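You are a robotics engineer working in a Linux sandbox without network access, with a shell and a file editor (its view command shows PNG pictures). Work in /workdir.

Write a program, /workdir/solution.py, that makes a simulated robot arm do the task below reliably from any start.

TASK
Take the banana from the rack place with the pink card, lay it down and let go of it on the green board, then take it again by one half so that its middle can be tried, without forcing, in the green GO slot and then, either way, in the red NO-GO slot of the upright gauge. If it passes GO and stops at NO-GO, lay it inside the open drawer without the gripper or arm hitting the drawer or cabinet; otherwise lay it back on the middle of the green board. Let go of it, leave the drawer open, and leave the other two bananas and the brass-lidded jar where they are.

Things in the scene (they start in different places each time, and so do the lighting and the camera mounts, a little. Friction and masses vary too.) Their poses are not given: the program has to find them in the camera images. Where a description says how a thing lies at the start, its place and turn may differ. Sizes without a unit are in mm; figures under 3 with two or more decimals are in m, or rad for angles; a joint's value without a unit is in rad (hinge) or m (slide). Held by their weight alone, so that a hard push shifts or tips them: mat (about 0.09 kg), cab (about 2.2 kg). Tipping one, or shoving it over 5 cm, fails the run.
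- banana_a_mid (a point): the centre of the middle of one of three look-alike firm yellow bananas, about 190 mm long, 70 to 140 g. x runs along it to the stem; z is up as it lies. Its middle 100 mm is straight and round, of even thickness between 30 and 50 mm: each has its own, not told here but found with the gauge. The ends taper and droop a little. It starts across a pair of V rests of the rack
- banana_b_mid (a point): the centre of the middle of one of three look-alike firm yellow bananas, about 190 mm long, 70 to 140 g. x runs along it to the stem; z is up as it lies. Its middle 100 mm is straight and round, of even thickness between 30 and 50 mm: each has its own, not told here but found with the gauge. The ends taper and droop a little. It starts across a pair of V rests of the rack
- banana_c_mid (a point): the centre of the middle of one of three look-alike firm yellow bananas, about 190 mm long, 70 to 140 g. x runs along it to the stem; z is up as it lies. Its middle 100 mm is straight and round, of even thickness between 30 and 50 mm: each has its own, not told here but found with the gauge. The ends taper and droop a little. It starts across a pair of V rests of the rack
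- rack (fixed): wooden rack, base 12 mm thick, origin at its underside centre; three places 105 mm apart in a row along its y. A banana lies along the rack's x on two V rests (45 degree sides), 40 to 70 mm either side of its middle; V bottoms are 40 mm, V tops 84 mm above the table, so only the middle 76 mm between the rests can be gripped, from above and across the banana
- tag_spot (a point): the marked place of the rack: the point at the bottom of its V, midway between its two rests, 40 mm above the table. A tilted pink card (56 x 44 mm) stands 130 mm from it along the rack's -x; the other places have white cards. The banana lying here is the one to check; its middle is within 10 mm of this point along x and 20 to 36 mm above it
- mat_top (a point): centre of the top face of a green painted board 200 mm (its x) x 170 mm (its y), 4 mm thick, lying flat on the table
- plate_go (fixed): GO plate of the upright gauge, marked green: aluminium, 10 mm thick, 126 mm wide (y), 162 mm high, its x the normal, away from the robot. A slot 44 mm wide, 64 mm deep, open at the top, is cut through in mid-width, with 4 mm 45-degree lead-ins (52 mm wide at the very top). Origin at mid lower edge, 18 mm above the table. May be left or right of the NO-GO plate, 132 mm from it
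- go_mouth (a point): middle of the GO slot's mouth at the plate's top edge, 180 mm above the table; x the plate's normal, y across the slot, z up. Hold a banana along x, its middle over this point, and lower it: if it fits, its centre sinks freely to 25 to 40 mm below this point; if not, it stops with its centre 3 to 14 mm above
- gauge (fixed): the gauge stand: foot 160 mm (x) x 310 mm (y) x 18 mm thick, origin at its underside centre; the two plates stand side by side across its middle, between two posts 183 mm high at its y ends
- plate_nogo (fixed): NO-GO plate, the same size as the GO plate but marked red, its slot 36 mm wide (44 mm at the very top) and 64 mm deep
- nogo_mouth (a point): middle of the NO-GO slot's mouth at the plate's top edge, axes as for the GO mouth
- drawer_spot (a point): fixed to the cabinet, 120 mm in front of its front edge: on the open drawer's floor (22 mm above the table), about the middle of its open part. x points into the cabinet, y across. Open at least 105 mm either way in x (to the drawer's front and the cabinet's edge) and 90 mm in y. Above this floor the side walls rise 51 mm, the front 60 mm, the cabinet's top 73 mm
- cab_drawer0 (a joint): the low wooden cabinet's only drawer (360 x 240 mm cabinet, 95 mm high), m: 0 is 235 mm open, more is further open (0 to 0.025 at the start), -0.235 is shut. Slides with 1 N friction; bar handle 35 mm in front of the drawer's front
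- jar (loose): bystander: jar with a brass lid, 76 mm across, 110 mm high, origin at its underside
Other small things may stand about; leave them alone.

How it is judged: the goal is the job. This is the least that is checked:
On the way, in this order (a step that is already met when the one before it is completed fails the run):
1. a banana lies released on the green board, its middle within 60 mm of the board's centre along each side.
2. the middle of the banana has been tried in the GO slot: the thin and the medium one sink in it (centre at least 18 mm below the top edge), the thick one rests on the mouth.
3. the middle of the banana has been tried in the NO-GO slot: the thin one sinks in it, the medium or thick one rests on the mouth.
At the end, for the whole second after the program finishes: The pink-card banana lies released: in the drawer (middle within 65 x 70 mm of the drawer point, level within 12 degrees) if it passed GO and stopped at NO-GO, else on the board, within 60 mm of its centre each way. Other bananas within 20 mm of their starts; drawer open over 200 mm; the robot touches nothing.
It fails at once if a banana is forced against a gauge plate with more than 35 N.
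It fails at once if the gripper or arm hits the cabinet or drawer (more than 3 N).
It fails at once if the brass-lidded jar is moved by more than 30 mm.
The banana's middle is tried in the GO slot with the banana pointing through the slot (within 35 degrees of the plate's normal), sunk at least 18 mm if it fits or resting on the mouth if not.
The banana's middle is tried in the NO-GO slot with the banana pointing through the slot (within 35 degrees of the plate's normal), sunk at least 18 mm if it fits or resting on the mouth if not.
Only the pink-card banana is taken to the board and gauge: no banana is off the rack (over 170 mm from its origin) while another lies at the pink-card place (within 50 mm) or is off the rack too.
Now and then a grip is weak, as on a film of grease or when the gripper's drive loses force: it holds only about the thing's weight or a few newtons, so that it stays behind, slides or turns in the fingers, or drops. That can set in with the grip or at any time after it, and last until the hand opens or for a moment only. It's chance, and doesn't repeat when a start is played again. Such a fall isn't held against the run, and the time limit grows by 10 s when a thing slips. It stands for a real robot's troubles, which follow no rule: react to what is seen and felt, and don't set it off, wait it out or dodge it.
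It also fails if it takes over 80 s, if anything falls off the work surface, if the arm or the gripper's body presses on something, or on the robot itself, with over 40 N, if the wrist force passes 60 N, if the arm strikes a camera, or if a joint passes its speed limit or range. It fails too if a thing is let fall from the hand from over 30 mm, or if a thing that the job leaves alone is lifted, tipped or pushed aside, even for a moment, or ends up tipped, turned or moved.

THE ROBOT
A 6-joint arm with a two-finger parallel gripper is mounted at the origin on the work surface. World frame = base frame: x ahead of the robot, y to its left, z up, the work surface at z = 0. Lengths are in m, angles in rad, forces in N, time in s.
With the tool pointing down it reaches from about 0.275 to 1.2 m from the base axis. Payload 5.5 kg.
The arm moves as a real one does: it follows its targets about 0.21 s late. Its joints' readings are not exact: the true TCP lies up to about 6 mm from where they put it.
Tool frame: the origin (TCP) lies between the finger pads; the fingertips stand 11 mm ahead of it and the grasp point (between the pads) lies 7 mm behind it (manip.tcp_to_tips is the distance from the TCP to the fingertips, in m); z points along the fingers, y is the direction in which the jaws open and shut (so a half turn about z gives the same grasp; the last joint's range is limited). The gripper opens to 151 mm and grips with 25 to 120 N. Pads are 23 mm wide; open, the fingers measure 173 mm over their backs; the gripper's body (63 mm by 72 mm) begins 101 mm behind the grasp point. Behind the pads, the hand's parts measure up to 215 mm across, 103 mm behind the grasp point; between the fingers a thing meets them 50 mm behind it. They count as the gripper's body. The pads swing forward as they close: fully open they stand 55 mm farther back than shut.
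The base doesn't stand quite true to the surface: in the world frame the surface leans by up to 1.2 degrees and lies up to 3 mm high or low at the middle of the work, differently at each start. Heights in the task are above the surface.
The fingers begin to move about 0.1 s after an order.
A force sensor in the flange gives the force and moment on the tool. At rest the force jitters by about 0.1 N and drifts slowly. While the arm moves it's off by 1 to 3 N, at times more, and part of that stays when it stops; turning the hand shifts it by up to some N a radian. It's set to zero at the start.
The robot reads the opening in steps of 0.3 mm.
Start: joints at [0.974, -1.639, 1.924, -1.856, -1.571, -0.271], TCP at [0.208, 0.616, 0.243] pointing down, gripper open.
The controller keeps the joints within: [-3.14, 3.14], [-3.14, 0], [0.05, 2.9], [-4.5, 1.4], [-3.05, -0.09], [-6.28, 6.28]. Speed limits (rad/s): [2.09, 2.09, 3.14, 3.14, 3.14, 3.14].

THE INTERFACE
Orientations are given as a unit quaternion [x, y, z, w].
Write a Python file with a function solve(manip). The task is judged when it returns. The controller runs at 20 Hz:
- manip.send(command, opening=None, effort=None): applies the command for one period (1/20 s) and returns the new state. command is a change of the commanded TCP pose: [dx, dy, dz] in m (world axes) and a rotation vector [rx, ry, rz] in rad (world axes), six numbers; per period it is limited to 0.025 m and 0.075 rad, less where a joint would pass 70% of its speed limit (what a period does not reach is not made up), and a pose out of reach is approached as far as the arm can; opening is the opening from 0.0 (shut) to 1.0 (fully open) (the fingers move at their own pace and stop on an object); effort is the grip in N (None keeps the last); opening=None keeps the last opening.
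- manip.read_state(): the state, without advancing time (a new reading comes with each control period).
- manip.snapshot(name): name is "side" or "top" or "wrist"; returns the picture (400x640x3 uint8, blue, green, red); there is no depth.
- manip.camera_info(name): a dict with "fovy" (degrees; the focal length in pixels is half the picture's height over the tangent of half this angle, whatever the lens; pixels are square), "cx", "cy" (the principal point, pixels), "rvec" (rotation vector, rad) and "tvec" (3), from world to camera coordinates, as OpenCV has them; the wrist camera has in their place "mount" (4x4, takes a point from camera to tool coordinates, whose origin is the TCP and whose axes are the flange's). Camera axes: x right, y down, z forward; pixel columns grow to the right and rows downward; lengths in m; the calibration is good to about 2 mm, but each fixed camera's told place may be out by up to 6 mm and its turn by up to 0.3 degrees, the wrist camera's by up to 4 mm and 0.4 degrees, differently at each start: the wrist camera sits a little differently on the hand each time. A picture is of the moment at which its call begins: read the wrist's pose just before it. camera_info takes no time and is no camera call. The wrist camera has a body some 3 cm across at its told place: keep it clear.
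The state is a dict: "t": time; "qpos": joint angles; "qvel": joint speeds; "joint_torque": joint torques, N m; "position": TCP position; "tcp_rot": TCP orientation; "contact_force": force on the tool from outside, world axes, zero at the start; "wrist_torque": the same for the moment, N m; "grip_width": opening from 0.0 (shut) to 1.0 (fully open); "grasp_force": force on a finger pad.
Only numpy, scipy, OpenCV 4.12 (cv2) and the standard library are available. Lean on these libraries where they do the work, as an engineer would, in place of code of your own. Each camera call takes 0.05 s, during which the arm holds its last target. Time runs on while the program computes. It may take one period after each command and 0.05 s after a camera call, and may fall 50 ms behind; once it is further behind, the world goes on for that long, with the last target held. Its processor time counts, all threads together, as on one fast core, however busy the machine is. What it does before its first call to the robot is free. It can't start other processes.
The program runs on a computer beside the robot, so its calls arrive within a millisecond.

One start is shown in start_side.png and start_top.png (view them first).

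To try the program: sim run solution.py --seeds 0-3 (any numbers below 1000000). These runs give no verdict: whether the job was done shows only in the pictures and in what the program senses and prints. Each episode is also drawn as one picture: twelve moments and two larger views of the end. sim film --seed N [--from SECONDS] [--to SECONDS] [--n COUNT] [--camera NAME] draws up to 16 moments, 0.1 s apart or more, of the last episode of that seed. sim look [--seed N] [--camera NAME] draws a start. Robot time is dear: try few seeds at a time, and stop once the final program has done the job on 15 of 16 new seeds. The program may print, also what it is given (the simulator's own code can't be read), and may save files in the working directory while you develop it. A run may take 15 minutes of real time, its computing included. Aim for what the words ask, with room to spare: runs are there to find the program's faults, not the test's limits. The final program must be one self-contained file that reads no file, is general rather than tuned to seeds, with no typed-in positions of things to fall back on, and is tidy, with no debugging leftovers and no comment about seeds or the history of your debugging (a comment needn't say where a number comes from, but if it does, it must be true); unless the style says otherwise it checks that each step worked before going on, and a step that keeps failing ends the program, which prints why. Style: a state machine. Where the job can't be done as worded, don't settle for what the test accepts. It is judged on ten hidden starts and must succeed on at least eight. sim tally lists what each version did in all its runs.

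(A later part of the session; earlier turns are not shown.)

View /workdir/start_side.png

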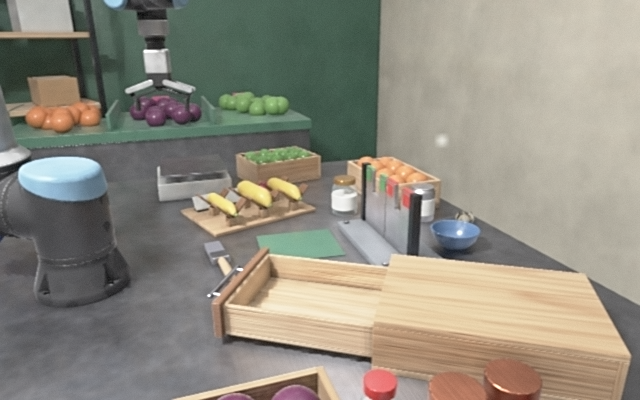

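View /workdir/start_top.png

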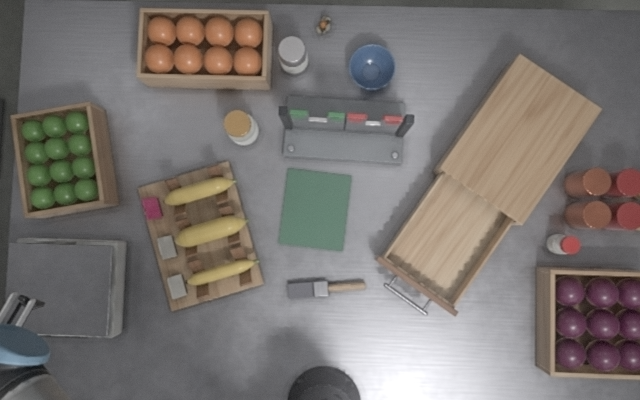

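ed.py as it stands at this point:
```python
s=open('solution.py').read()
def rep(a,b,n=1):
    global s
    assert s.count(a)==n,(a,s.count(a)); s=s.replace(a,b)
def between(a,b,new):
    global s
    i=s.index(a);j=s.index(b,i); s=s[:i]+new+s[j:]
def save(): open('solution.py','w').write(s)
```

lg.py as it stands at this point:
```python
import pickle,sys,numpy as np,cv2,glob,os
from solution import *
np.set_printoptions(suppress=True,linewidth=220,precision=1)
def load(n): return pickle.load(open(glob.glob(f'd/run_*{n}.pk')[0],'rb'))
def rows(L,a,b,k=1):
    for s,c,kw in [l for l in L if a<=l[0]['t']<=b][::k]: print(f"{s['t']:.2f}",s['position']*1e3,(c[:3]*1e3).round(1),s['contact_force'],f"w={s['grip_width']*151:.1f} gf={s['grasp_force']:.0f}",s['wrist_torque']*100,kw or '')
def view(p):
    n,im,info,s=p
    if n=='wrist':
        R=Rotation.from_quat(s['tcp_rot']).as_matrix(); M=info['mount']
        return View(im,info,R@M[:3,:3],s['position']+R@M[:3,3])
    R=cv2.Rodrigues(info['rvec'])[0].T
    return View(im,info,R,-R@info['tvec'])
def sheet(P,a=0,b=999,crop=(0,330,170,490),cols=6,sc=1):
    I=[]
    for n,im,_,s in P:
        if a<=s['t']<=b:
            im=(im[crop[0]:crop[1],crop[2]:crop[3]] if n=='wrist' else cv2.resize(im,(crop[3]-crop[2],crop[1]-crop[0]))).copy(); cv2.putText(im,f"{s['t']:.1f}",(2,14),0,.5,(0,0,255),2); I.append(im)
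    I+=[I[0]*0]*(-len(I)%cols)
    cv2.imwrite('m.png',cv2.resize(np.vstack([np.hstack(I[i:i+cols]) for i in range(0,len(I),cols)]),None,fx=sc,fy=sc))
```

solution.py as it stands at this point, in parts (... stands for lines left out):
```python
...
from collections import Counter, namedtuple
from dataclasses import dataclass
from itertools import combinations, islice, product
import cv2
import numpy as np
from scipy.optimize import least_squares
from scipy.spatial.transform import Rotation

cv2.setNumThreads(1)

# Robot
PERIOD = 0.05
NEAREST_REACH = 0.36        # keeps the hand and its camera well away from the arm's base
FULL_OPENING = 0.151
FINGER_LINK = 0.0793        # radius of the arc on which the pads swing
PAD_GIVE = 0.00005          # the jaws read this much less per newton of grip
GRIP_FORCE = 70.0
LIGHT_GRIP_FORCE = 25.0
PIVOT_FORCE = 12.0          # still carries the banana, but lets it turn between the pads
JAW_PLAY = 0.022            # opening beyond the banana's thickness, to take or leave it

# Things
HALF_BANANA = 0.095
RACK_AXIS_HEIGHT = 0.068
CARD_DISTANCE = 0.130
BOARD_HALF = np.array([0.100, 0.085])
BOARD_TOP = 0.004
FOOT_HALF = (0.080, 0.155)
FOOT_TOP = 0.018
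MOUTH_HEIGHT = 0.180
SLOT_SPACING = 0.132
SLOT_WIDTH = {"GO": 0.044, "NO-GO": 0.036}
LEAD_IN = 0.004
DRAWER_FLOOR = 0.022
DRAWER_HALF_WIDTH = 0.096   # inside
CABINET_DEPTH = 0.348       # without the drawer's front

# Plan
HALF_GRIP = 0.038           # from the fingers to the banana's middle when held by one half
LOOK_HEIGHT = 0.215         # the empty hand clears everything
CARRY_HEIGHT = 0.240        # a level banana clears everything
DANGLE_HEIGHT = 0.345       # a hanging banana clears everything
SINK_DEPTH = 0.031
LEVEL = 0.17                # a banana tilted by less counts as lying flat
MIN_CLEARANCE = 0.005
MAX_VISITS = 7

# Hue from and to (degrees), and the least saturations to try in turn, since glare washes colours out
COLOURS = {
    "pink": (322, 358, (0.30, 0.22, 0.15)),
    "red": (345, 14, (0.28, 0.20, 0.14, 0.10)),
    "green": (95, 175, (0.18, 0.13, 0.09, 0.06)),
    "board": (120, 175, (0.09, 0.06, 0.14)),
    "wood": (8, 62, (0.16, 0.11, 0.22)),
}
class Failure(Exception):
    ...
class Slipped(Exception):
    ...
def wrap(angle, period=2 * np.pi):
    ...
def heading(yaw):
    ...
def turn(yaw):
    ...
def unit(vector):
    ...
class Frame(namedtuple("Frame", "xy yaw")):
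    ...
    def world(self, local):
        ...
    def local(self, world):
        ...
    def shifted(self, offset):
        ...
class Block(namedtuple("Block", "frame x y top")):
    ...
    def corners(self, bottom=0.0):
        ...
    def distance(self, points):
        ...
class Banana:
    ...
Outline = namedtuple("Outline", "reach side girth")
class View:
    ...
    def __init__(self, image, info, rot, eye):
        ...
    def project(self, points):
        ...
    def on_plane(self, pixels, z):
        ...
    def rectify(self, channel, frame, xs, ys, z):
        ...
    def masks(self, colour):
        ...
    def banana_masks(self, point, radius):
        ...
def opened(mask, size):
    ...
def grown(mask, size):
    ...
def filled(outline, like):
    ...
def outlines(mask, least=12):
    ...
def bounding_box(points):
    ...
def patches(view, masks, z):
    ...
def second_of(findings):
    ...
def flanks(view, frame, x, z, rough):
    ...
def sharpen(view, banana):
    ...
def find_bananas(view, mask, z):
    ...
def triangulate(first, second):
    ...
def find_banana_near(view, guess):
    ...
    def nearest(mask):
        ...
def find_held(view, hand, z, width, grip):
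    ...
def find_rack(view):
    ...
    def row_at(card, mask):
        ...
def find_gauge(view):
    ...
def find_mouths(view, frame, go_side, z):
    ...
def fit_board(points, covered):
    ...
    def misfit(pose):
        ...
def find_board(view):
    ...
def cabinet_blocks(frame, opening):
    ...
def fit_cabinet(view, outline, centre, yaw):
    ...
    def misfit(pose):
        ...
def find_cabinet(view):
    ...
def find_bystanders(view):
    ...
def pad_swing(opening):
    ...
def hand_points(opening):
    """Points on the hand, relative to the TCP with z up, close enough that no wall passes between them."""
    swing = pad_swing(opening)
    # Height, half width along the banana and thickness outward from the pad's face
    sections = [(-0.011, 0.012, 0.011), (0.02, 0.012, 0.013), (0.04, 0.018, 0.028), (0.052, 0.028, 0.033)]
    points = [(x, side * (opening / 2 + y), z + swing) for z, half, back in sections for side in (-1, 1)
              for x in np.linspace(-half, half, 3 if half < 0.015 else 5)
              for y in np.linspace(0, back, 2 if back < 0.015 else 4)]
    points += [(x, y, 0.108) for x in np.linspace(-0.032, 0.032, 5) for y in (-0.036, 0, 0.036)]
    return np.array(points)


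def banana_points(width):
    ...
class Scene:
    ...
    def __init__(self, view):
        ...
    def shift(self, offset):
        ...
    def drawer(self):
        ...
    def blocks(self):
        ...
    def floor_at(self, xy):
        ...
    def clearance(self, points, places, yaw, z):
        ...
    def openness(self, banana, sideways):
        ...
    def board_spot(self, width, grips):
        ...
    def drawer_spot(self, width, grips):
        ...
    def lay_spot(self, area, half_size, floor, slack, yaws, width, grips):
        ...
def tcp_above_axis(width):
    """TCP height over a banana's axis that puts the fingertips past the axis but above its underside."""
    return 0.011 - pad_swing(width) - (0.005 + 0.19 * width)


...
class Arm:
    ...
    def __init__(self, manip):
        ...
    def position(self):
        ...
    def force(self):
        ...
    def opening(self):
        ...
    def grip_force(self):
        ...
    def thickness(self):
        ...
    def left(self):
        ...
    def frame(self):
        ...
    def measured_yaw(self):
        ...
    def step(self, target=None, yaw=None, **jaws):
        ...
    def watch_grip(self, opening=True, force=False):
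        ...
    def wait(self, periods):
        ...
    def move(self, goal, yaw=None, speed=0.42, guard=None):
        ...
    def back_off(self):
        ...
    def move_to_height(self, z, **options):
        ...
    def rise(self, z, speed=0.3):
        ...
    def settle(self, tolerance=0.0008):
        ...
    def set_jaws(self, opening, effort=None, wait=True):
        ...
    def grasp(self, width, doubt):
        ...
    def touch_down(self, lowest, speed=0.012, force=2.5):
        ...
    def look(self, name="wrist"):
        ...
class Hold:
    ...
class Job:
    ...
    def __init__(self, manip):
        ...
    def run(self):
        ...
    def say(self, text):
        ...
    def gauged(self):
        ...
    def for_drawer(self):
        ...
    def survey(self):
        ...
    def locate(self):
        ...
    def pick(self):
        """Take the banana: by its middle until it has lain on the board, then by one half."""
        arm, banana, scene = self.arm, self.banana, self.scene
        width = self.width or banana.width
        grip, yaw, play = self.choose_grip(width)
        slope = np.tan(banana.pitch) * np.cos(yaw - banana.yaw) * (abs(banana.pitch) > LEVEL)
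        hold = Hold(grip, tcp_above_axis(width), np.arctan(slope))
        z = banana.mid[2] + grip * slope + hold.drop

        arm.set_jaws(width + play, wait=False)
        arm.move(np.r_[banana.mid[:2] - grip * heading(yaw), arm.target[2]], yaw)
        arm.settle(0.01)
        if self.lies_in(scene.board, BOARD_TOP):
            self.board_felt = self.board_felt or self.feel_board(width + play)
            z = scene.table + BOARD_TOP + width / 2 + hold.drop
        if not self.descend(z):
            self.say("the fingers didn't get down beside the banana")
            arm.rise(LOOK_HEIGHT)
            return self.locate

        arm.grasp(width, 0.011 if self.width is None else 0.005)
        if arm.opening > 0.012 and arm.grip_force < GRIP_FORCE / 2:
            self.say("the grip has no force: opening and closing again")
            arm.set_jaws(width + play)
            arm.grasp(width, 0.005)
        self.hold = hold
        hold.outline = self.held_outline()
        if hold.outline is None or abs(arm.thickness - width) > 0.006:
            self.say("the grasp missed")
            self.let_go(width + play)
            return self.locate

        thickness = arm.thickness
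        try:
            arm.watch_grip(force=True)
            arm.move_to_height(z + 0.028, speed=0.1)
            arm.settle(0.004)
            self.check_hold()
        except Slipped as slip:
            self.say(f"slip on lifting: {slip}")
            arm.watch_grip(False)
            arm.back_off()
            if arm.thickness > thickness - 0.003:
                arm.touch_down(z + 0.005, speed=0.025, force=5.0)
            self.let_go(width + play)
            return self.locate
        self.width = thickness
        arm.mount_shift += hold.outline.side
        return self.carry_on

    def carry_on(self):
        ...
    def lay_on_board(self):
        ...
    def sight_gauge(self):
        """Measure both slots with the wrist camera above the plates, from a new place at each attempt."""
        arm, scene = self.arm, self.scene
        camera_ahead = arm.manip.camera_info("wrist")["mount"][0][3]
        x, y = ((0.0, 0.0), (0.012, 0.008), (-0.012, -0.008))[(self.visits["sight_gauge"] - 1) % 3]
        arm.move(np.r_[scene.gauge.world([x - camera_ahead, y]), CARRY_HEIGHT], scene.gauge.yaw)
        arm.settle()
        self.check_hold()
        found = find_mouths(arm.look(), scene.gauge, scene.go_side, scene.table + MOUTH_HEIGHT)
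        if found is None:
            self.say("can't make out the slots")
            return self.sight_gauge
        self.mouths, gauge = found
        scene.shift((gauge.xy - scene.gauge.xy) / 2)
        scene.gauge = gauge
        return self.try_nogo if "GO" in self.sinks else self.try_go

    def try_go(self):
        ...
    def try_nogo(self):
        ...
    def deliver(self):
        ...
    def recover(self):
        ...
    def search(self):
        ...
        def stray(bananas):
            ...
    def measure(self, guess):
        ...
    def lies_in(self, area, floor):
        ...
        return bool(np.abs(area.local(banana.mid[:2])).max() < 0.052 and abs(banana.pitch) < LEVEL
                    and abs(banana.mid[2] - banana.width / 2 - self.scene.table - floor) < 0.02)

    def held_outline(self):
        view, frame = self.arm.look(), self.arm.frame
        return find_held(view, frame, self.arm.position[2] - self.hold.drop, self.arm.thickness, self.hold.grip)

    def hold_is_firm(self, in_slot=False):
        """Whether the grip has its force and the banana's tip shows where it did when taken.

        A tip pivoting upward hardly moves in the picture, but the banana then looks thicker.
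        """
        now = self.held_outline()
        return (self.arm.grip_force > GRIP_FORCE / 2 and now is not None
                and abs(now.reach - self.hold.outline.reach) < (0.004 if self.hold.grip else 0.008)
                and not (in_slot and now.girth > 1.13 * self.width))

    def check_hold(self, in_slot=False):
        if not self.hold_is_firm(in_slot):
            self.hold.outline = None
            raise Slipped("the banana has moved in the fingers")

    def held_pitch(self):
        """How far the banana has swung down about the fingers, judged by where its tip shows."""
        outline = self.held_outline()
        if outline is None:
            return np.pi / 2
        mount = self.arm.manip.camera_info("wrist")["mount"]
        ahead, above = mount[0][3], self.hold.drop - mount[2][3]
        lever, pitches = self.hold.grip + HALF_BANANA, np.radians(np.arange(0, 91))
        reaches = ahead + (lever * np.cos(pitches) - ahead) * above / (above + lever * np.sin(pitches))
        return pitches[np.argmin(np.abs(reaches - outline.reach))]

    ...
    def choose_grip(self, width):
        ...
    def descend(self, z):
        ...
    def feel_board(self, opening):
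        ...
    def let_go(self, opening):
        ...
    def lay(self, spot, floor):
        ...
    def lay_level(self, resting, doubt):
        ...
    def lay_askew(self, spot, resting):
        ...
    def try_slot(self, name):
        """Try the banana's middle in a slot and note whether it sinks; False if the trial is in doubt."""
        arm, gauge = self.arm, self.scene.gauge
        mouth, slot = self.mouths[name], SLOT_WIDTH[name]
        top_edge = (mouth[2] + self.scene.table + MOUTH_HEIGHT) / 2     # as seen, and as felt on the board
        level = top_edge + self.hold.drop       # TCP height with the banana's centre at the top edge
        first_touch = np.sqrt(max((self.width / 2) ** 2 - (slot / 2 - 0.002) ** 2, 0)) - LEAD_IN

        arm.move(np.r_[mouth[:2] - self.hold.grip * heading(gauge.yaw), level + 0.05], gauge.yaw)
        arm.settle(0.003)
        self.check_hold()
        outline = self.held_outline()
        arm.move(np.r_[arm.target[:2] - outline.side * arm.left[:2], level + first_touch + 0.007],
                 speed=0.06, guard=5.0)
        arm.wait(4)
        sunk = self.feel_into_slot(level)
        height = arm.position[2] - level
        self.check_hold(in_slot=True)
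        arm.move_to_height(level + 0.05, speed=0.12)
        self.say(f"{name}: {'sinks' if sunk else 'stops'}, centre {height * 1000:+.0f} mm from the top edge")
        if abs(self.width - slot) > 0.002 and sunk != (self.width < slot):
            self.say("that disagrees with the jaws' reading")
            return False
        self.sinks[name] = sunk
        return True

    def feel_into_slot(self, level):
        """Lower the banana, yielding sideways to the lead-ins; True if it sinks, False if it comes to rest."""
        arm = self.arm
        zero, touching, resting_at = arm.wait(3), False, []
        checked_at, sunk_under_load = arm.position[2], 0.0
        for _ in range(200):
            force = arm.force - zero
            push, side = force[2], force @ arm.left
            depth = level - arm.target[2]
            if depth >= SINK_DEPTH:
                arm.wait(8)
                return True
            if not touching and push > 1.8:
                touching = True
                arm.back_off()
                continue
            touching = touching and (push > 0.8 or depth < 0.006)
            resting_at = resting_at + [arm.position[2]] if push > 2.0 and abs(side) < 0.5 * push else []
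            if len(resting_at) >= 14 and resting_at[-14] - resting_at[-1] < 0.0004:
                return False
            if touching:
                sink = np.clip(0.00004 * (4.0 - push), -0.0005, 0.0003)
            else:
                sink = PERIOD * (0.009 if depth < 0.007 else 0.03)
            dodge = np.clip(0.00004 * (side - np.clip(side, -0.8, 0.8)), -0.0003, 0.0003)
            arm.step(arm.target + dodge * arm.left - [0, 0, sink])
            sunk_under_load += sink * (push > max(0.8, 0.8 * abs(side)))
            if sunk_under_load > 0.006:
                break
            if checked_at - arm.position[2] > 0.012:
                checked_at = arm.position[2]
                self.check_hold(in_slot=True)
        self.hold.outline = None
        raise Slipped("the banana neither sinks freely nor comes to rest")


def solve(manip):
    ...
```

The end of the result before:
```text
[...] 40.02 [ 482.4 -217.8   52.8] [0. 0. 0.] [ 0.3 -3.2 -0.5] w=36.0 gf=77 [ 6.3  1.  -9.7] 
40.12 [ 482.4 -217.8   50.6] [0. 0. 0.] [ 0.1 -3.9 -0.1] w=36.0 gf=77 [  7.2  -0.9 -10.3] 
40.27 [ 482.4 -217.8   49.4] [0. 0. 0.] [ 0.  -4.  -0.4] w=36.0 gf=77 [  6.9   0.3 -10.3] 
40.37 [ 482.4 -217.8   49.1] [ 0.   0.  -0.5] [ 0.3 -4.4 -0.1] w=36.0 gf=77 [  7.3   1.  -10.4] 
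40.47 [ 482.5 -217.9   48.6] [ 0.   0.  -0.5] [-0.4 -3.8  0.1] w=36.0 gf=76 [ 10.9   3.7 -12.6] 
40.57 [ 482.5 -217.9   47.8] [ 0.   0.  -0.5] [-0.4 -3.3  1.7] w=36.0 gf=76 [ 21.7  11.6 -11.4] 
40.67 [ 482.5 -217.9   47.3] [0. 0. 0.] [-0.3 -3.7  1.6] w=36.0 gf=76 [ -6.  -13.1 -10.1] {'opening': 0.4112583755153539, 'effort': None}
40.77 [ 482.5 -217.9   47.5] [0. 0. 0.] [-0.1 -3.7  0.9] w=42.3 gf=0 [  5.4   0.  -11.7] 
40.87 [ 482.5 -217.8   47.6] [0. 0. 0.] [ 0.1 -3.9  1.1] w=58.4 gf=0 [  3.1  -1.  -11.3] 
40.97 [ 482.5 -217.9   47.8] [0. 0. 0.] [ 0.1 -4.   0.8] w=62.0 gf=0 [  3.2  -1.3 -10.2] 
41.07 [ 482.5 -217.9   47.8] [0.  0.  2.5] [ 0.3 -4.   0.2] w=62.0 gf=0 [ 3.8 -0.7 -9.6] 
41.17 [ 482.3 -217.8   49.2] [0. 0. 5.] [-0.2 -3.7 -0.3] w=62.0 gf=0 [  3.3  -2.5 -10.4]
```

```bash
cd /workdir; python3 - <<'E'
from ed import *
between("    def hold_is_firm","    def held_pitch",'''    def hold_is_firm(self, at_gauge=False):
        """Whether the grip has its force and the banana's tip shows where it did when taken.

        At the gauge its girth counts too: a banana that has moved up or down looks thicker or thinner.
        """
        now, then = self.held_outline(), self.hold.outline
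        return (self.arm.grip_force > GRIP_FORCE / 2 and now is not None
                and abs(now.reach - then.reach) < (0.004 if self.hold.grip else 0.008)
                and (not at_gauge or 0.9 < now.girth / self.width < 1.13))

    def check_hold(self, at_gauge=False):
        if not self.hold_is_firm(at_gauge):
            self.hold.outline = None
            raise Slipped("the banana has moved in the fingers")

''')
rep("self.check_hold(in_slot=True)","self.check_hold(at_gauge=True)",2)
rep('''        self.check_hold()
        outline = self.held_outline()
        arm.move(np.r_[arm.target[:2] - outline.side * arm.left[:2], level + first_touch + 0.007],
''','''        self.check_hold(at_gauge=True)
        outline = self.held_outline() or self.hold.outline
        sag = np.clip(0.14 * (self.width / outline.girth - 1), 0, 0.015)
        arm.move(np.r_[arm.target[:2] - outline.side * arm.left[:2], level + first_touch + sag + 0.007],
''')
rep('''resting_at[-1] < 0.0004:
                return False''','''resting_at[-1] < 0.0004:
                return bool(depth > 0.018)      # that deep, it rests on the slot's bottom''')
save()
E
awk 'length>120{print FILENAME": "FNR}' solution.py; python3 -m pyflakes solution.py 2>&1 | head; wc -l solution.py; sed -n '/^# -* arm/,$p' solution.py
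```

```text
1230 solution.py
# ---------------------------------------------------------------- arm

class Arm:
    """Cartesian moves of the downward-pointing hand, its jaws and the cameras."""

    def __init__(self, manip):
        self.manip = manip
        self.state = manip.read_state()
        self.target = np.array(self.state["position"])
        self.rot = Rotation.from_quat(self.state["tcp_rot"])
        self.yaw = self.measured_yaw()
        self.home = (self.target.copy(), self.yaw)
        self.mount_shift = 0.0      # correction to the wrist camera's told place along the jaws
        self.least_opening = 0.0    # Slipped is raised when the jaws close past this
        self.least_grip = 0.0       # or when the pads press with less than this

    @property
    def position(self):
        return np.array(self.state["position"])

    @property
    def force(self):
        return np.array(self.state["contact_force"])

    @property
    def opening(self):
        return self.state["grip_width"] * FULL_OPENING

    @property
    def grip_force(self):
        return self.state["grasp_force"]

    @property
    def thickness(self):
        """Of the thing between the pads."""
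        return self.opening + PAD_GIVE * self.grip_force

    @property
    def left(self):
        return np.r_[heading(self.yaw + np.pi / 2), 0]

    @property
    def frame(self):
        return Frame(self.position[:2], self.yaw)

    def measured_yaw(self):
        x, y, _ = Rotation.from_quat(self.state["tcp_rot"]).apply([1, 0, 0])
        return np.arctan2(y, x)

    def step(self, target=None, yaw=None, **jaws):
        """Command one period."""
        target = self.target if target is None else np.array(target)
        self.yaw = self.yaw if yaw is None else yaw
        rot = Rotation.from_euler("xz", [np.pi, self.yaw])
        self.state = self.manip.send(np.r_[target - self.target, (rot * self.rot.inv()).as_rotvec()], **jaws)
        self.target, self.rot = target, rot
        if self.least_opening and self.opening < self.least_opening:
            self.watch_grip(False)
            raise Slipped("the jaws have closed further")
        if self.least_grip and self.grip_force < self.least_grip:
            self.watch_grip(False)
            raise Slipped("the grip has lost its force")

    def watch_grip(self, opening=True, force=False):
        self.least_opening = opening * (self.thickness - PAD_GIVE * GRIP_FORCE - 0.004)
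        self.least_grip = force * GRIP_FORCE / 4

    def wait(self, periods):
        """Hold still; returns the mean force."""
        forces = []
        for _ in range(periods):
            self.step()
            forces.append(self.force)
        return np.mean(forces, axis=0)

    def move(self, goal, yaw=None, speed=0.42, guard=None):
        """Go in a straight line. With a guard, stop and return False if the force changes by more."""
        start, start_yaw, start_force = self.target, self.yaw, self.force
        shift, twist = np.array(goal) - start, 0.0 if yaw is None else yaw - self.yaw
        length = np.linalg.norm(shift)
        cruise = max(length / speed, abs(twist) / 1.1, PERIOD)
        ramp = min(cruise, max(length / 1.3, abs(twist) / 4.0) / cruise)
        rates = np.convolve(*(np.ones(max(int(np.ceil(span / PERIOD)), 1)) for span in (cruise, ramp)))
        for share in np.cumsum(rates) / rates.sum():
            self.step(start + share * shift, start_yaw + share * twist)
            if guard is not None and np.linalg.norm(self.force - start_force) > guard:
                self.back_off()
                return False
        return True

    def back_off(self):
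        """Take back the part of the command that the arm hasn't followed yet."""
        lead = self.position - self.target
        self.step(self.target + lead * min(1.0, 0.02 / (np.linalg.norm(lead) + 1e-9)))

    def move_to_height(self, z, **options):
        return self.move(np.r_[self.target[:2], z], **options)

    def rise(self, z, speed=0.3):
        if self.target[2] < z:
            self.move_to_height(z, speed=speed)

    def settle(self, tolerance=0.0008):
        """Wait for the arm to arrive, making up for anything that its speed limits cut off."""
        for _ in range(3):
            for _ in range(16):
                if (np.linalg.norm(self.position - self.target) < tolerance
                        and abs(wrap(self.measured_yaw() - self.yaw)) < 5 * tolerance):
                    return
                self.step()
            goal, yaw = self.target, self.yaw
            self.target, self.rot = self.position, Rotation.from_quat(self.state["tcp_rot"])
            self.yaw += wrap(self.measured_yaw() - self.yaw)
            self.move(goal, yaw, speed=0.1)
        raise Failure("the arm doesn't reach its target")

    def set_jaws(self, opening, effort=None, wait=True):
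        self.watch_grip(False)
        self.step(opening=opening / FULL_OPENING, effort=effort)
        recent = [self.opening]
        while wait and len(recent) < 40 and (len(recent) < 6 or np.ptp(recent[-3:]) > 0.0004):
            self.step()
            recent.append(self.opening)

    def grasp(self, width, doubt):
        """Close slowly on a thing of about this width, centring the hand on it by feel, then grip."""
        zero = self.wait(2)
        opening = width + doubt
        self.set_jaws(opening, LIGHT_GRIP_FORCE, wait=False)
        self.wait(2)
        for _ in range(80):
            force = self.force - zero
            side = force @ self.left
            if abs(side) > 3.0:
                opening = self.opening
                shift = np.copysign(max(0.35 * (opening - width), 0.0003), side)
                self.step(self.target + shift * self.left, opening=opening / FULL_OPENING)
                self.wait(4)
            elif self.grip_force > 8.0 or opening < width - 0.008:
                break
            else:
                opening -= 0.0007
                self.step(opening=opening / FULL_OPENING)
        self.set_jaws(0.0, GRIP_FORCE)

    def touch_down(self, lowest, speed=0.012, force=2.5):
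        """Sink until something pushes back; False if nothing has by height `lowest`."""
        zero = self.wait(2)[2]
        while self.position[2] > lowest:
            self.step(self.target - [0, 0, speed * PERIOD])
            if self.force[2] - zero > force:
                self.back_off()
                return True
        return False

    def look(self, name="wrist"):
        self.state = self.manip.read_state()
        info = self.manip.camera_info(name)
        if name == "wrist":
            tool, mount = Rotation.from_quat(self.state["tcp_rot"]).as_matrix(), np.array(info["mount"])
            rot, eye = tool @ mount[:3, :3], self.position + tool @ (mount[:3, 3] + [0, self.mount_shift, 0])
        else:
            rot = Rotation.from_rotvec(np.ravel(info["rvec"])).as_matrix().T
            eye = -rot @ np.ravel(info["tvec"])
        return View(self.manip.snapshot(name), info, rot, eye)


# ---------------------------------------------------------------- the job

@dataclass
class Hold:
    """How the banana sits in the hand."""
    grip: float             # its middle lies this far ahead of the fingers
    drop: float             # its axis lies this far below the TCP
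    pitch: float = 0.0
    outline: Outline = None


class Job:
    """The state machine. Each state is a method that returns the next one, or None at the end."""

    def __init__(self, manip):
        self.arm = Arm(manip)
        self.visits = Counter()
        self.scene = None
        self.banana = None          # where it was last seen lying
        self.width = None           # the jaws' reading on it
        self.hold = None
        self.laid_on_board = False
        self.board_felt = False     # whether the table's height comes from the fingertips
        self.mouths = None
        self.sinks = {}             # slot name -> verdict of the trial

    def run(self):
        state = self.survey
        while state is not None:
            name = state.__name__
            self.visits[name] += 1
            if self.visits[name] > MAX_VISITS:
                raise Failure(f"step '{name}' keeps failing")
            self.say(name)
            try:
                state = state()
            except Slipped as slip:
                self.say(f"slip: {slip}")
                state = self.recover

    def say(self, text):
        print(f"{self.arm.state['t']:5.1f} s  {text}")

    @property
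    def gauged(self):
        return len(self.sinks) == len(SLOT_WIDTH)

    @property
    def for_drawer(self):
        return self.gauged and self.sinks["GO"] and not self.sinks["NO-GO"]

    # States

    def survey(self):
        """Find everything from above."""
        try:
            self.scene = Scene(self.arm.look("top"))
        except LookupError as error:
            self.say(error)
            return self.survey
        self.banana = self.scene.target
        self.scene.board_spot(self.banana.width, [0.0, HALF_GRIP])      # fails before anything is touched
        self.arm.set_jaws(0.075, wait=False)
        return self.locate

    def locate(self):
        """Measure the lying banana with the wrist camera, and decide what it needs."""
        seen = self.measure(self.banana)
        if seen is None:
            return self.search
        if self.width is None and self.banana is self.scene.target:
            self.scene.shift(seen.mid[:2] - self.banana.mid[:2])
            self.scene.table = seen.mid[2] - 0.040 - seen.width / np.sqrt(2)
        seen.mid[2] = max(seen.mid[2], self.scene.floor_at(seen.mid[:2]) + seen.width / 2)
        self.banana = seen
        if not self.laid_on_board:
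            self.laid_on_board = self.lies_in(self.scene.board, BOARD_TOP)
        if self.gauged and (self.lies_in(self.scene.drawer, DRAWER_FLOOR) if self.for_drawer
                            else self.lies_in(self.scene.board, BOARD_TOP)):
            self.say("done: the banana lies " + ("in the drawer" if self.for_drawer else "on the board"))
            return None
        return self.pick

    def pick(self):
        """Take the banana: by its middle until it has lain on the board, then by one half."""
        arm, banana, scene = self.arm, self.banana, self.scene
        width = self.width or banana.width
        grip, yaw, play = self.choose_grip(width)
        slope = np.tan(banana.pitch) * np.cos(yaw - banana.yaw) * (abs(banana.pitch) > LEVEL)
        hold = Hold(grip, tcp_above_axis(width), np.arctan(slope))
        z = banana.mid[2] + grip * slope + hold.drop

        arm.set_jaws(width + play, wait=False)
        arm.move(np.r_[banana.mid[:2] - grip * heading(yaw), arm.target[2]], yaw)
        arm.settle(0.01)
        if self.lies_in(scene.board, BOARD_TOP):
            self.board_felt = self.board_felt or self.feel_board(width + play)
            z = scene.table + BOARD_TOP + width / 2 + hold.drop
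        if not self.descend(z):
            self.say("the fingers didn't get down beside the banana")
            arm.rise(LOOK_HEIGHT)
            return self.locate

        arm.grasp(width, 0.011 if self.width is None else 0.005)
        if arm.opening > 0.012 and arm.grip_force < GRIP_FORCE / 2:
            self.say("the grip has no force: opening and closing again")
            arm.set_jaws(width + play)
            arm.grasp(width, 0.005)
        self.hold = hold
        hold.outline = self.held_outline()
        if hold.outline is None or abs(arm.thickness - width) > 0.006:
            self.say("the grasp missed")
            self.let_go(width + play)
            return self.locate

        thickness = arm.thickness
        try:
            arm.watch_grip(force=True)
            arm.move_to_height(z + 0.028, speed=0.1)
            arm.settle(0.004)
            self.check_hold()
        except Slipped as slip:
            self.say(f"slip on lifting: {slip}")
            arm.watch_grip(False)
            arm.back_off()
            if arm.thickness > thickness - 0.003:
                arm.touch_down(z + 0.005, speed=0.025, force=5.0)
            self.let_go(width + play)
            return self.locate
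        self.width = thickness
        arm.mount_shift += hold.outline.side
        return self.carry_on

    def carry_on(self):
        """Lift the firmly held banana clear and choose where it goes next."""
        self.arm.rise(CARRY_HEIGHT)
        if not self.laid_on_board or self.hold.pitch or (self.hold.grip != HALF_GRIP and not self.gauged):
            return self.lay_on_board
        return self.deliver if self.gauged else self.sight_gauge

    def lay_on_board(self):
        """Lay the banana on the board, where it can be taken again by one half."""
        grips = [self.hold.grip] if self.gauged and not self.for_drawer else [self.hold.grip, HALF_GRIP]
        self.lay(self.scene.board_spot(self.width, grips), BOARD_TOP)
        return self.locate

    def sight_gauge(self):
        """Measure both slots with the wrist camera above the plates, from a new place at each attempt."""
        arm, scene = self.arm, self.scene
        camera_ahead = arm.manip.camera_info("wrist")["mount"][0][3]
        x, y = ((0.0, 0.0), (0.012, 0.008), (-0.012, -0.008))[(self.visits["sight_gauge"] - 1) % 3]
        arm.move(np.r_[scene.gauge.world([x - camera_ahead, y]), CARRY_HEIGHT], scene.gauge.yaw)
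        arm.settle()
        self.check_hold()
        found = find_mouths(arm.look(), scene.gauge, scene.go_side, scene.table + MOUTH_HEIGHT)
        if found is None:
            self.say("can't make out the slots")
            return self.sight_gauge
        self.mouths, gauge = found
        scene.shift((gauge.xy - scene.gauge.xy) / 2)
        scene.gauge = gauge
        return self.try_nogo if "GO" in self.sinks else self.try_go

    def try_go(self):
        return self.try_nogo if self.try_slot("GO") else self.sight_gauge

    def try_nogo(self):
        return self.deliver if self.try_slot("NO-GO") else self.sight_gauge

    def deliver(self):
        """Lay the gauged banana where it belongs."""
        if not self.for_drawer:
            return self.lay_on_board
        self.lay(self.scene.drawer_spot(self.width, [self.hold.grip]), DRAWER_FLOOR)
        return self.locate

    def recover(self):
        """After a slip: look for the banana if it fell, else lay it on the board for a new grip."""
        arm, scene = self.arm, self.scene
        arm.watch_grip(False)
        arm.wait(4)
        if arm.opening < 0.012:
            self.let_go(self.width + JAW_PLAY)
            return self.search
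        if self.hold.outline is not None and self.hold_is_firm():
            self.say("the banana still sits as it did")
            arm.watch_grip(force=True)
            return self.carry_on
        self.hold.outline = None
        arm.watch_grip()
        if np.all(np.abs(scene.gauge.local(arm.position[:2])) < (0.16, 0.25)):
            retreat = 0.45 * (DANGLE_HEIGHT - arm.target[2]) * heading(scene.gauge.yaw)
            arm.move(np.r_[arm.target[:2] - retreat, DANGLE_HEIGHT], speed=0.25)
        return self.lay_on_board

    def search(self):
        """Look for the banana from above, with the arm out of the way if need be."""
        arm, scene = self.arm, self.scene

        def stray(bananas):
            return next((banana for banana in bananas
                         if all(np.linalg.norm(banana.mid[:2] - other.mid[:2]) > 0.045 for other in scene.others)),
                        None)

        arm.set_jaws(0.075, wait=False)
        for clear_view in (False, True):
            if clear_view:
                arm.rise(CARRY_HEIGHT)
                arm.move(arm.home[0])
                arm.settle(0.02)
            view = arm.look("top")
            masks = view.banana_masks(np.r_[scene.rack.xy, RACK_AXIS_HEIGHT], 0.18)
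            banana = second_of(stray(find_bananas(view, mask, scene.table + 0.03)) for mask in masks)
            if banana:
                banana.yaw = wrap(banana.yaw, np.pi)
                self.banana = banana
                return self.locate
        self.say("can't see the banana")
        return self.search

    # Seeing

    def measure(self, guess):
        """Triangulate the banana from two wrist pictures, one from above it and one from beside that."""
        arm = self.arm
        above = Frame(guess.mid[:2] - 0.055 * heading(guess.yaw), guess.yaw)
        sides = sorted(above.world([(0, 0.12), (0, -0.12)]), key=np.linalg.norm)
        sides = sides[1:] if np.linalg.norm(sides[0]) < NEAREST_REACH else sides
        beside = max(sides, key=lambda xy: 100 * self.scene.openness(guess, xy - above.xy) + np.linalg.norm(xy))
        stations = {"beside": beside, "above": above.xy}
        sightings = {}
        arm.rise(LOOK_HEIGHT)
        for name in sorted(stations, key=lambda name: np.linalg.norm(stations[name] - arm.target[:2])):
            arm.move(np.r_[stations[name], LOOK_HEIGHT], guess.yaw)
            arm.settle(0.003)
            view = arm.look()
            seen = find_banana_near(view, guess)
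            if seen is None:
                return None
            sightings[name] = (view, seen)
        banana = triangulate(sightings["beside"], sightings["above"])
        return banana if 0.155 < banana.length < 0.215 else None

    def lies_in(self, area, floor):
        """Whether the banana lies flat on a floor, well within the allowed distance of its middle."""
        banana = self.banana
        return bool(np.abs(area.local(banana.mid[:2])).max() < 0.052 and abs(banana.pitch) < LEVEL
                    and abs(banana.mid[2] - banana.width / 2 - self.scene.table - floor) < 0.02)

    def held_outline(self):
        view, frame = self.arm.look(), self.arm.frame
        return find_held(view, frame, self.arm.position[2] - self.hold.drop, self.arm.thickness, self.hold.grip)

    def hold_is_firm(self, at_gauge=False):
        """Whether the grip has its force and the banana's tip shows where it did when taken.

        At the gauge its girth counts too: a banana that has moved up or down looks thicker or thinner.
        """
        now, then = self.held_outline(), self.hold.outline
        return (self.arm.grip_force > GRIP_FORCE / 2 and now is not None
                and abs(now.reach - then.reach) < (0.004 if self.hold.grip else 0.008)
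                and (not at_gauge or 0.9 < now.girth / self.width < 1.13))

    def check_hold(self, at_gauge=False):
        if not self.hold_is_firm(at_gauge):
            self.hold.outline = None
            raise Slipped("the banana has moved in the fingers")

    def held_pitch(self):
        """How far the banana has swung down about the fingers, judged by where its tip shows."""
        outline = self.held_outline()
        if outline is None:
            return np.pi / 2
        mount = self.arm.manip.camera_info("wrist")["mount"]
        ahead, above = mount[0][3], self.hold.drop - mount[2][3]
        lever, pitches = self.hold.grip + HALF_BANANA, np.radians(np.arange(0, 91))
        reaches = ahead + (lever * np.cos(pitches) - ahead) * above / (above + lever * np.sin(pitches))
        return pitches[np.argmin(np.abs(reaches - outline.reach))]

    # Handling

    def choose_grip(self, width):
        """The distance from fingers to middle, the hand's turn and the jaws' play: the best that have room."""
        banana = self.banana
        on_rack = np.all(np.abs(self.scene.rack.local(banana.mid[:2])) < (0.03, 0.13))
        if on_rack and abs(wrap(banana.yaw - self.scene.rack.yaw, np.pi)) < 0.2:
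            return 0.0, banana.yaw, JAW_PLAY
        grips = [0.0, 0.02, HALF_GRIP, 0.05, 0.062]
        if self.laid_on_board and abs(banana.pitch) < LEVEL:
            grips.insert(0, HALF_GRIP)
        yaws = (banana.yaw, banana.yaw - np.copysign(np.pi, banana.yaw))
        for grip, yaw, play in product(grips, yaws, (JAW_PLAY, JAW_PLAY / 2)):
            z = banana.mid[2] + grip * np.tan(banana.pitch) * np.cos(yaw - banana.yaw) + tcp_above_axis(width)
            place = banana.mid[:2] - grip * heading(yaw)
            if self.scene.clearance(hand_points(width + play), place[None], yaw, z)[0] > MIN_CLEARANCE:
                return grip, yaw, play
        raise Failure("the banana lies where the hand has no room to take it")

    def descend(self, z):
        """Go down to a height, the last part slowly; False if something is in the way."""
        if self.arm.target[2] > z + 0.04:
            self.arm.move_to_height(z + 0.04, speed=0.3)
            self.arm.settle(0.006)
        arrived = self.arm.move_to_height(z, speed=0.06, guard=6.0)
        self.arm.wait(5)
        return arrived

    def feel_board(self, opening):
        """Find the board's height with the open fingertips."""
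        arm = self.arm
        tips = 0.011 - pad_swing(opening)
        expected = self.scene.table + BOARD_TOP + tips
        if not (self.descend(expected + 0.01) and arm.touch_down(expected - 0.015, speed=0.01)):
            return False
        self.scene.table += arm.position[2] - expected
        arm.rise(arm.target[2] + 0.003)
        arm.wait(3)
        return True

    def let_go(self, opening):
        self.arm.set_jaws(opening)
        self.hold = None
        self.arm.rise(self.arm.target[2] + 0.03, speed=0.1)
        self.arm.rise(LOOK_HEIGHT)

    def lay(self, spot, floor):
        """Lower the banana onto a floor until it is felt to rest there, and let go."""
        arm, hold = self.arm, self.hold
        resting = self.scene.table + floor + self.width / 2 + hold.drop
        above = spot.world([-hold.grip, 0])
        if np.linalg.norm(above - arm.target[:2]) > 0.015 or abs(spot.yaw - arm.yaw) > 0.1:
            arm.rise(CARRY_HEIGHT + 0.02 * (hold.outline is None))
        arm.move(np.r_[above, arm.target[2]], spot.yaw)
        arm.settle(0.005)
        try:
            if hold.outline is None or hold.pitch:
                self.lay_askew(spot, resting)
            else:
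                self.lay_level(resting, 0.006 if self.board_felt and floor == BOARD_TOP else 0.012)
        except Slipped as slip:
            if arm.position[2] > resting + 0.018:
                raise
            self.say(f"slip just above the floor: {slip}")
            arm.watch_grip(False)
            arm.back_off()
        self.banana = Banana(np.r_[spot.xy, self.scene.table + floor + self.width / 2], spot.yaw,
                             self.width, 2 * HALF_BANANA)
        self.let_go(self.width + JAW_PLAY)

    def lay_level(self, resting, doubt):
        """Touch down at about the TCP height `resting`, going slowly for the last `doubt`."""
        arm = self.arm
        self.check_hold()
        arrived = self.descend(resting + doubt)
        self.check_hold()
        if not (arrived and arm.touch_down(resting - 0.016, speed=0.01, force=2.0)):
            self.hold.outline = None
            raise Slipped("the banana didn't touch down where it should")
        if not self.board_felt:
            self.scene.table += arm.position[2] - resting

    def lay_askew(self, spot, resting):
        """Stand the low end of a tilted banana on the floor, and swing it level about that end."""
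        arm, hold = self.arm, self.hold
        pitch = hold.pitch if hold.outline is not None else self.held_pitch()
        way, pitch = np.copysign(1.0, pitch), abs(pitch)
        lever = HALF_BANANA + way * hold.grip
        self.say(f"the banana hangs about {np.degrees(pitch):.0f} degrees off level")
        clear = resting + lever * np.sin(pitch) + 0.018
        arm.rise(clear, speed=0.1)
        arm.move(np.r_[spot.world([way * lever * (1 - np.cos(pitch)) - hold.grip, 0]), arm.target[2]])
        arm.move_to_height(clear, speed=0.25, guard=6.0)
        arm.settle(0.004)
        zero = arm.wait(2)[2]
        if not arm.touch_down(resting + 0.018, speed=0.03 if pitch < 0.8 else 0.015):
            arm.touch_down(resting - 0.004)
            return

        pitch = min(pitch + 0.25, np.arcsin(min((arm.position[2] - resting + 0.012) / lever, 0.985)))
        opening = arm.thickness - PAD_GIVE * PIVOT_FORCE
        for _ in range(160):
            if arm.position[2] < resting + 0.012:
                arm.back_off()
                return
            push = arm.force[2] - zero
            swing = 0.002 * np.clip((18.0 - push) / 10.0, 0, 1)
            pitch = max(pitch - swing / lever, 0.0)
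            opening += np.clip(0.00001 * (arm.grip_force - PIVOT_FORCE), -0.0001, 0.0001)
            shift = np.r_[-way * swing * np.sin(pitch) * heading(arm.yaw),
                          0.00003 * (push - 5.0) - swing * np.cos(pitch)]
            arm.step(arm.target + shift, opening=max(opening, 0.0) / FULL_OPENING)
        raise Failure("the tilted banana won't lie down")

    def try_slot(self, name):
        """Try the banana's middle in a slot and note whether it sinks; False if the trial is in doubt."""
        arm, gauge = self.arm, self.scene.gauge
        mouth, slot = self.mouths[name], SLOT_WIDTH[name]
        top_edge = (mouth[2] + self.scene.table + MOUTH_HEIGHT) / 2     # as seen, and as felt on the board
        level = top_edge + self.hold.drop       # TCP height with the banana's centre at the top edge
        first_touch = np.sqrt(max((self.width / 2) ** 2 - (slot / 2 - 0.002) ** 2, 0)) - LEAD_IN

        arm.move(np.r_[mouth[:2] - self.hold.grip * heading(gauge.yaw), level + 0.05], gauge.yaw)
        arm.settle(0.003)
        self.check_hold(at_gauge=True)
        outline = self.held_outline() or self.hold.outline
        sag = np.clip(0.14 * (self.width / outline.girth - 1), 0, 0.015)
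        arm.move(np.r_[arm.target[:2] - outline.side * arm.left[:2], level + first_touch + sag + 0.007],
                 speed=0.06, guard=5.0)
        arm.wait(4)
        sunk = self.feel_into_slot(level)
        height = arm.position[2] - level
        self.check_hold(at_gauge=True)
        arm.move_to_height(level + 0.05, speed=0.12)
        self.say(f"{name}: {'sinks' if sunk else 'stops'}, centre {height * 1000:+.0f} mm from the top edge")
        if abs(self.width - slot) > 0.002 and sunk != (self.width < slot):
            self.say("that disagrees with the jaws' reading")
            return False
        self.sinks[name] = sunk
        return True

    def feel_into_slot(self, level):
        """Lower the banana, yielding sideways to the lead-ins; True if it sinks, False if it comes to rest."""
        arm = self.arm
        zero, touching, resting_at = arm.wait(3), False, []
        checked_at, sunk_under_load = arm.position[2], 0.0
        for _ in range(200):
            force = arm.force - zero
            push, side = force[2], force @ arm.left
            depth = level - arm.target[2]
            if depth >= SINK_DEPTH:
                arm.wait(8)
                return True
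            if not touching and push > 1.8:
                touching = True
                arm.back_off()
                continue
            touching = touching and (push > 0.8 or depth < 0.006)
            resting_at = resting_at + [arm.position[2]] if push > 2.0 and abs(side) < 0.5 * push else []
            if len(resting_at) >= 14 and resting_at[-14] - resting_at[-1] < 0.0004:
                return bool(depth > 0.018)      # that deep, it rests on the slot's bottom
            if touching:
                sink = np.clip(0.00004 * (4.0 - push), -0.0005, 0.0003)
            else:
                sink = PERIOD * (0.009 if depth < 0.007 else 0.03)
            dodge = np.clip(0.00004 * (side - np.clip(side, -0.8, 0.8)), -0.0003, 0.0003)
            arm.step(arm.target + dodge * arm.left - [0, 0, sink])
            sunk_under_load += sink * (push > max(0.8, 0.8 * abs(side)))
            if sunk_under_load > 0.006:
                break
            if checked_at - arm.position[2] > 0.012:
                checked_at = arm.position[2]
                self.check_hold(at_gauge=True)
        self.hold.outline = None
        raise Slipped("the banana neither sinks freely nor comes to rest")


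def solve(manip):
    try:
        Job(manip).run()
    except Failure as failure:
        print(f"Stopped: {failure}")
```

```bash
cd /workdir; python3 - <<'E'
from ed import *
rep("sunk_under_load += sink * (push > max(0.8, 0.8 * abs(side)))","sunk_under_load += sink * (touching and push > max(0.8, 0.8 * abs(side)))")
rep("self.home = (self.target.copy(), self.yaw)","self.home = self.target     # out of the overhead camera's way")
rep("arm.move(arm.home[0])","arm.move(arm.home)")
rep("LEVEL = 0.17                #","LEVEL = 0.2                 #")
rep('''        if not arm.touch_down(resting + 0.018, speed=0.03 if pitch < 0.8 else 0.015):
            arm.touch_down(resting - 0.004)
            return
''','''        touched = arm.touch_down(max(clear - 0.04, resting + 0.018), speed=0.03 if pitch < 0.8 else 0.015)
        if not touched and arm.position[2] < resting + 0.025:
            arm.touch_down(resting - 0.004)
            return
''')
rep('''        if seen is None:
            return self.search
        if self.width''','''        self.blind_looks = 0 if seen else self.blind_looks + 1
        if self.blind_looks >= 3:
            raise Failure("the wrist camera can't make out the banana")
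        if seen is None:
            return self.search
        if self.width''')
rep('''        self.scene = None
''','''        self.blind_looks = 0        # failed measurements of the lying banana in a row
        self.scene = None
''')
rep("seen.mid[2] - 0.040 - seen.width","seen.mid[2] - V_BOTTOM - seen.width")
rep("RACK_AXIS_HEIGHT = 0.068\n","V_BOTTOM = 0.040\nRACK_AXIS_HEIGHT = 0.068    # of a banana of middling thickness\n")
rep('''    def watch_grip(self, opening=True, force=False):
''','''    def watch_grip(self, opening=True, force=False):
        """Choose which signs of a slip each step watches for: the jaws closing, the grip fading."""
''')
rep("    outline: Outline = None\n","    outline: Outline = None     # as seen when taken; None once it has moved\n")
rep('''    grip: float             # its middle lies this far ahead of the fingers
    drop: float             # its axis''','''    grip: float                 # its middle lies this far ahead of the fingers
    drop: float                 # its axis''')
rep('''        tips = 0.011 - pad_swing''','''        tips = TCP_TO_TIPS - pad_swing''')
rep("return 0.011 - pad_swing(width)","return TCP_TO_TIPS - pad_swing(width)")
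rep("sections = [(-0.011,","sections = [(-TCP_TO_TIPS,")
rep("FULL_OPENING = 0.151\n","FULL_OPENING = 0.151\nTCP_TO_TIPS = 0.011\n")
save()
E
python3 - <<'E'
from lg import *
for f in sorted(glob.glob('d/run_*'))[4:]:
    L,P=pickle.load(open(f,'rb'))
    z=np.array([c[2] for s,c,k in L]); F=np.array([s['contact_force'] for s,c,k in L]); o=[]
    for i in range(3,len(L)):
        if abs(z[i]+.00045)<1e-6 and z[i-1]==0 and z[i-2]==0:
            j=i
            while j<len(L) and z[j]<0: j+=1
            if j-i>30 and z[j-1]<-.001: d=F[i:j]-F[i-3:i].mean(0); o.append(f'z {d[:,2].max():.1f} y {np.abs(d[:,1]).max():.1f}')
    print(f[-9:-3],o)
E
sed -n 1,75p solution.py; sim run solution.py --seeds 1000-1003
```

```text
472705 ['z 0.8 y 0.8', 'z 0.8 y 0.9']
474727 []
478062 ['z 0.6 y 1.2', 'z 0.6 y 0.9']
508247 ['z 0.8 y 1.3', 'z 0.7 y 1.0']
620630 ['z 0.8 y 1.3']
621832 ['z 0.6 y 0.5']
633910 ['z 0.9 y 1.1']
877019 []
916707 []
979111 []
182259 ['z 0.8 y 1.0']
191705 ['z 0.4 y 0.9']
200279 ['z 0.9 y 0.8']
650376 ['z 0.9 y 0.9']
659786 ['z 0.9 y 1.2']
664132 ['z 1.0 y 1.2', 'z 0.8 y 0.7']
664226 ['z 0.7 y 1.1', 'z 0.8 y 1.0']
"""Gauge the pink-card banana and sort it into the drawer or back onto the board.

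The overhead camera gives the layout, the wrist camera refines whatever is about to be
touched, and the wrist force ends every lowering. `Job` is the state machine.
Units are m, rad, N and s. The hand always points down; its x axis is the side that
carries the camera, and a held banana lies along that axis.
"""
from collections import Counter, namedtuple
from dataclasses import dataclass
from itertools import combinations, islice, product

import cv2
import numpy as np
from scipy.optimize import least_squares
from scipy.spatial.transform import Rotation

cv2.setNumThreads(1)

# Robot
PERIOD = 0.05
NEAREST_REACH = 0.36        # keeps the hand and its camera well away from the arm's base
FULL_OPENING = 0.151
TCP_TO_TIPS = 0.011
FINGER_LINK = 0.0793        # radius of the arc on which the pads swing
PAD_GIVE = 0.00005          # the jaws read this much less per newton of grip
GRIP_FORCE = 70.0
LIGHT_GRIP_FORCE = 25.0
PIVOT_FORCE = 12.0          # still carries the banana, but lets it turn between the pads
JAW_PLAY = 0.022            # opening beyond the banana's thickness, to take or leave it

# Things
HALF_BANANA = 0.095
V_BOTTOM = 0.040
RACK_AXIS_HEIGHT = 0.068    # of a banana of middling thickness
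CARD_DISTANCE = 0.130
BOARD_HALF = np.array([0.100, 0.085])
BOARD_TOP = 0.004
FOOT_HALF = (0.080, 0.155)
FOOT_TOP = 0.018
MOUTH_HEIGHT = 0.180
SLOT_SPACING = 0.132
SLOT_WIDTH = {"GO": 0.044, "NO-GO": 0.036}
LEAD_IN = 0.004
DRAWER_FLOOR = 0.022
DRAWER_HALF_WIDTH = 0.096   # inside
CABINET_DEPTH = 0.348       # without the drawer's front

# Plan
HALF_GRIP = 0.038           # from the fingers to the banana's middle when held by one half
LOOK_HEIGHT = 0.215         # the empty hand clears everything
CARRY_HEIGHT = 0.240        # a level banana clears everything
DANGLE_HEIGHT = 0.345       # a hanging banana clears everything
SINK_DEPTH = 0.031
LEVEL = 0.2                 # a banana tilted by less counts as lying flat
MIN_CLEARANCE = 0.005
MAX_VISITS = 7

# Hue from and to (degrees), and the least saturations to try in turn, since glare washes colours out
COLOURS = {
    "pink": (322, 358, (0.30, 0.22, 0.15)),
    "red": (345, 14, (0.28, 0.20, 0.14, 0.10)),
    "green": (95, 175, (0.18, 0.13, 0.09, 0.06)),
    "board": (120, 175, (0.09, 0.06, 0.14)),
    "wood": (8, 62, (0.16, 0.11, 0.22)),
}


class Failure(Exception):
    """The job can't go on."""


class Slipped(Exception):
    """The banana has moved in the fingers or left them."""


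seed 1000: ran (45.18 s, 0.07 s of it while the program computed)
  peaks (forces smoothed over 0.04 s; joint_speed as a share of its limit): {'wrist_N': 19.94, 'joint_speed': 0.5}
  printed:
      0.0 s  survey
      0.2 s  locate
      3.6 s  pick
      9.7 s  carry_on
     10.5 s  lay_on_board
     16.6 s  locate
     18.2 s  pick
     24.8 s  carry_on
     25.7 s  sight_gauge
     26.9 s  try_go
     31.5 s  GO: stops, centre +8 mm from the top edge
     31.5 s  try_nogo
     36.7 s  NO-GO: stops, centre +13 mm from the top edge
     36.7 s  deliver
     36.7 s  lay_on_board
     42.5 s  locate
     43.8 s  done: the banana lies on the board
seed 1001: ran (43.93 s, 0.13 s of it while the program computed)
  peaks (forces smoothed over 0.04 s; joint_speed as a share of its limit): {'wrist_N': 18.96, 'joint_speed': 0.5}
  printed:
      0.0 s  survey
      0.2 s  locate
      3.6 s  pick
      8.0 s  carry_on
      8.8 s  lay_on_board
     15.5 s  locate
     17.1 s  pick
     23.5 s  carry_on
     24.4 s  sight_gauge
     25.6 s  try_go
     30.8 s  GO: stops, centre +5 mm from the top edge
     30.8 s  try_nogo
     35.6 s  NO-GO: stops, centre +12 mm from the top edge
     35.6 s  deliver
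     35.6 s  lay_on_board
     41.2 s  locate
     42.6 s  done: the banana lies on the board
seed 1002: ran (45.62 s, 0.07 s of it while the program computed)
  peaks (forces smoothed over 0.04 s; joint_speed as a share of its limit): {'wrist_N': 18.56, 'joint_speed': 0.61}
  printed:
      0.0 s  survey
      0.2 s  locate
      3.9 s  pick
      9.7 s  carry_on
     10.4 s  lay_on_board
     16.7 s  locate
     18.2 s  pick
     24.8 s  carry_on
     25.7 s  sight_gauge
     26.9 s  try_go
     32.6 s  GO: stops, centre +5 mm from the top edge
     32.6 s  try_nogo
     37.4 s  NO-GO: stops, centre +13 mm from the top edge
     37.4 s  deliver
     37.4 s  lay_on_board
     43.0 s  locate
     44.3 s  done: the banana lies on the board
seed 1003: ran (49.18 s, 0.08 s of it while the program computed)
  peaks (forces smoothed over 0.04 s; joint_speed as a share of its limit): {'wrist_N': 21.1, 'joint_speed': 0.51}
  printed:
      0.0 s  survey
      0.2 s  locate
      4.0 s  pick
     10.1 s  carry_on
     10.8 s  lay_on_board
     17.7 s  locate
     19.3 s  pick
     25.0 s  the grip has no force: opening and closing again
     27.1 s  carry_on
     28.0 s  sight_gauge
     29.4 s  try_go
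     34.9 s  GO: sinks, centre -31 mm from the top edge
     34.9 s  try_nogo
     39.8 s  NO-GO: stops, centre +5 mm from the top edge
     39.8 s  deliver
     46.6 s  locate
     47.8 s  done: the banana lies in the drawer
seed 1000 drawn, picture: /workdir/pics/film_53_1000.png
seed 1001 drawn, picture: /workdir/pics/film_53_1001.png
seed 1002 drawn, picture: /workdir/pics/film_53_1002.png
seed 1003 drawn, picture: /workdir/pics/film_53_1003.png
4 run
```

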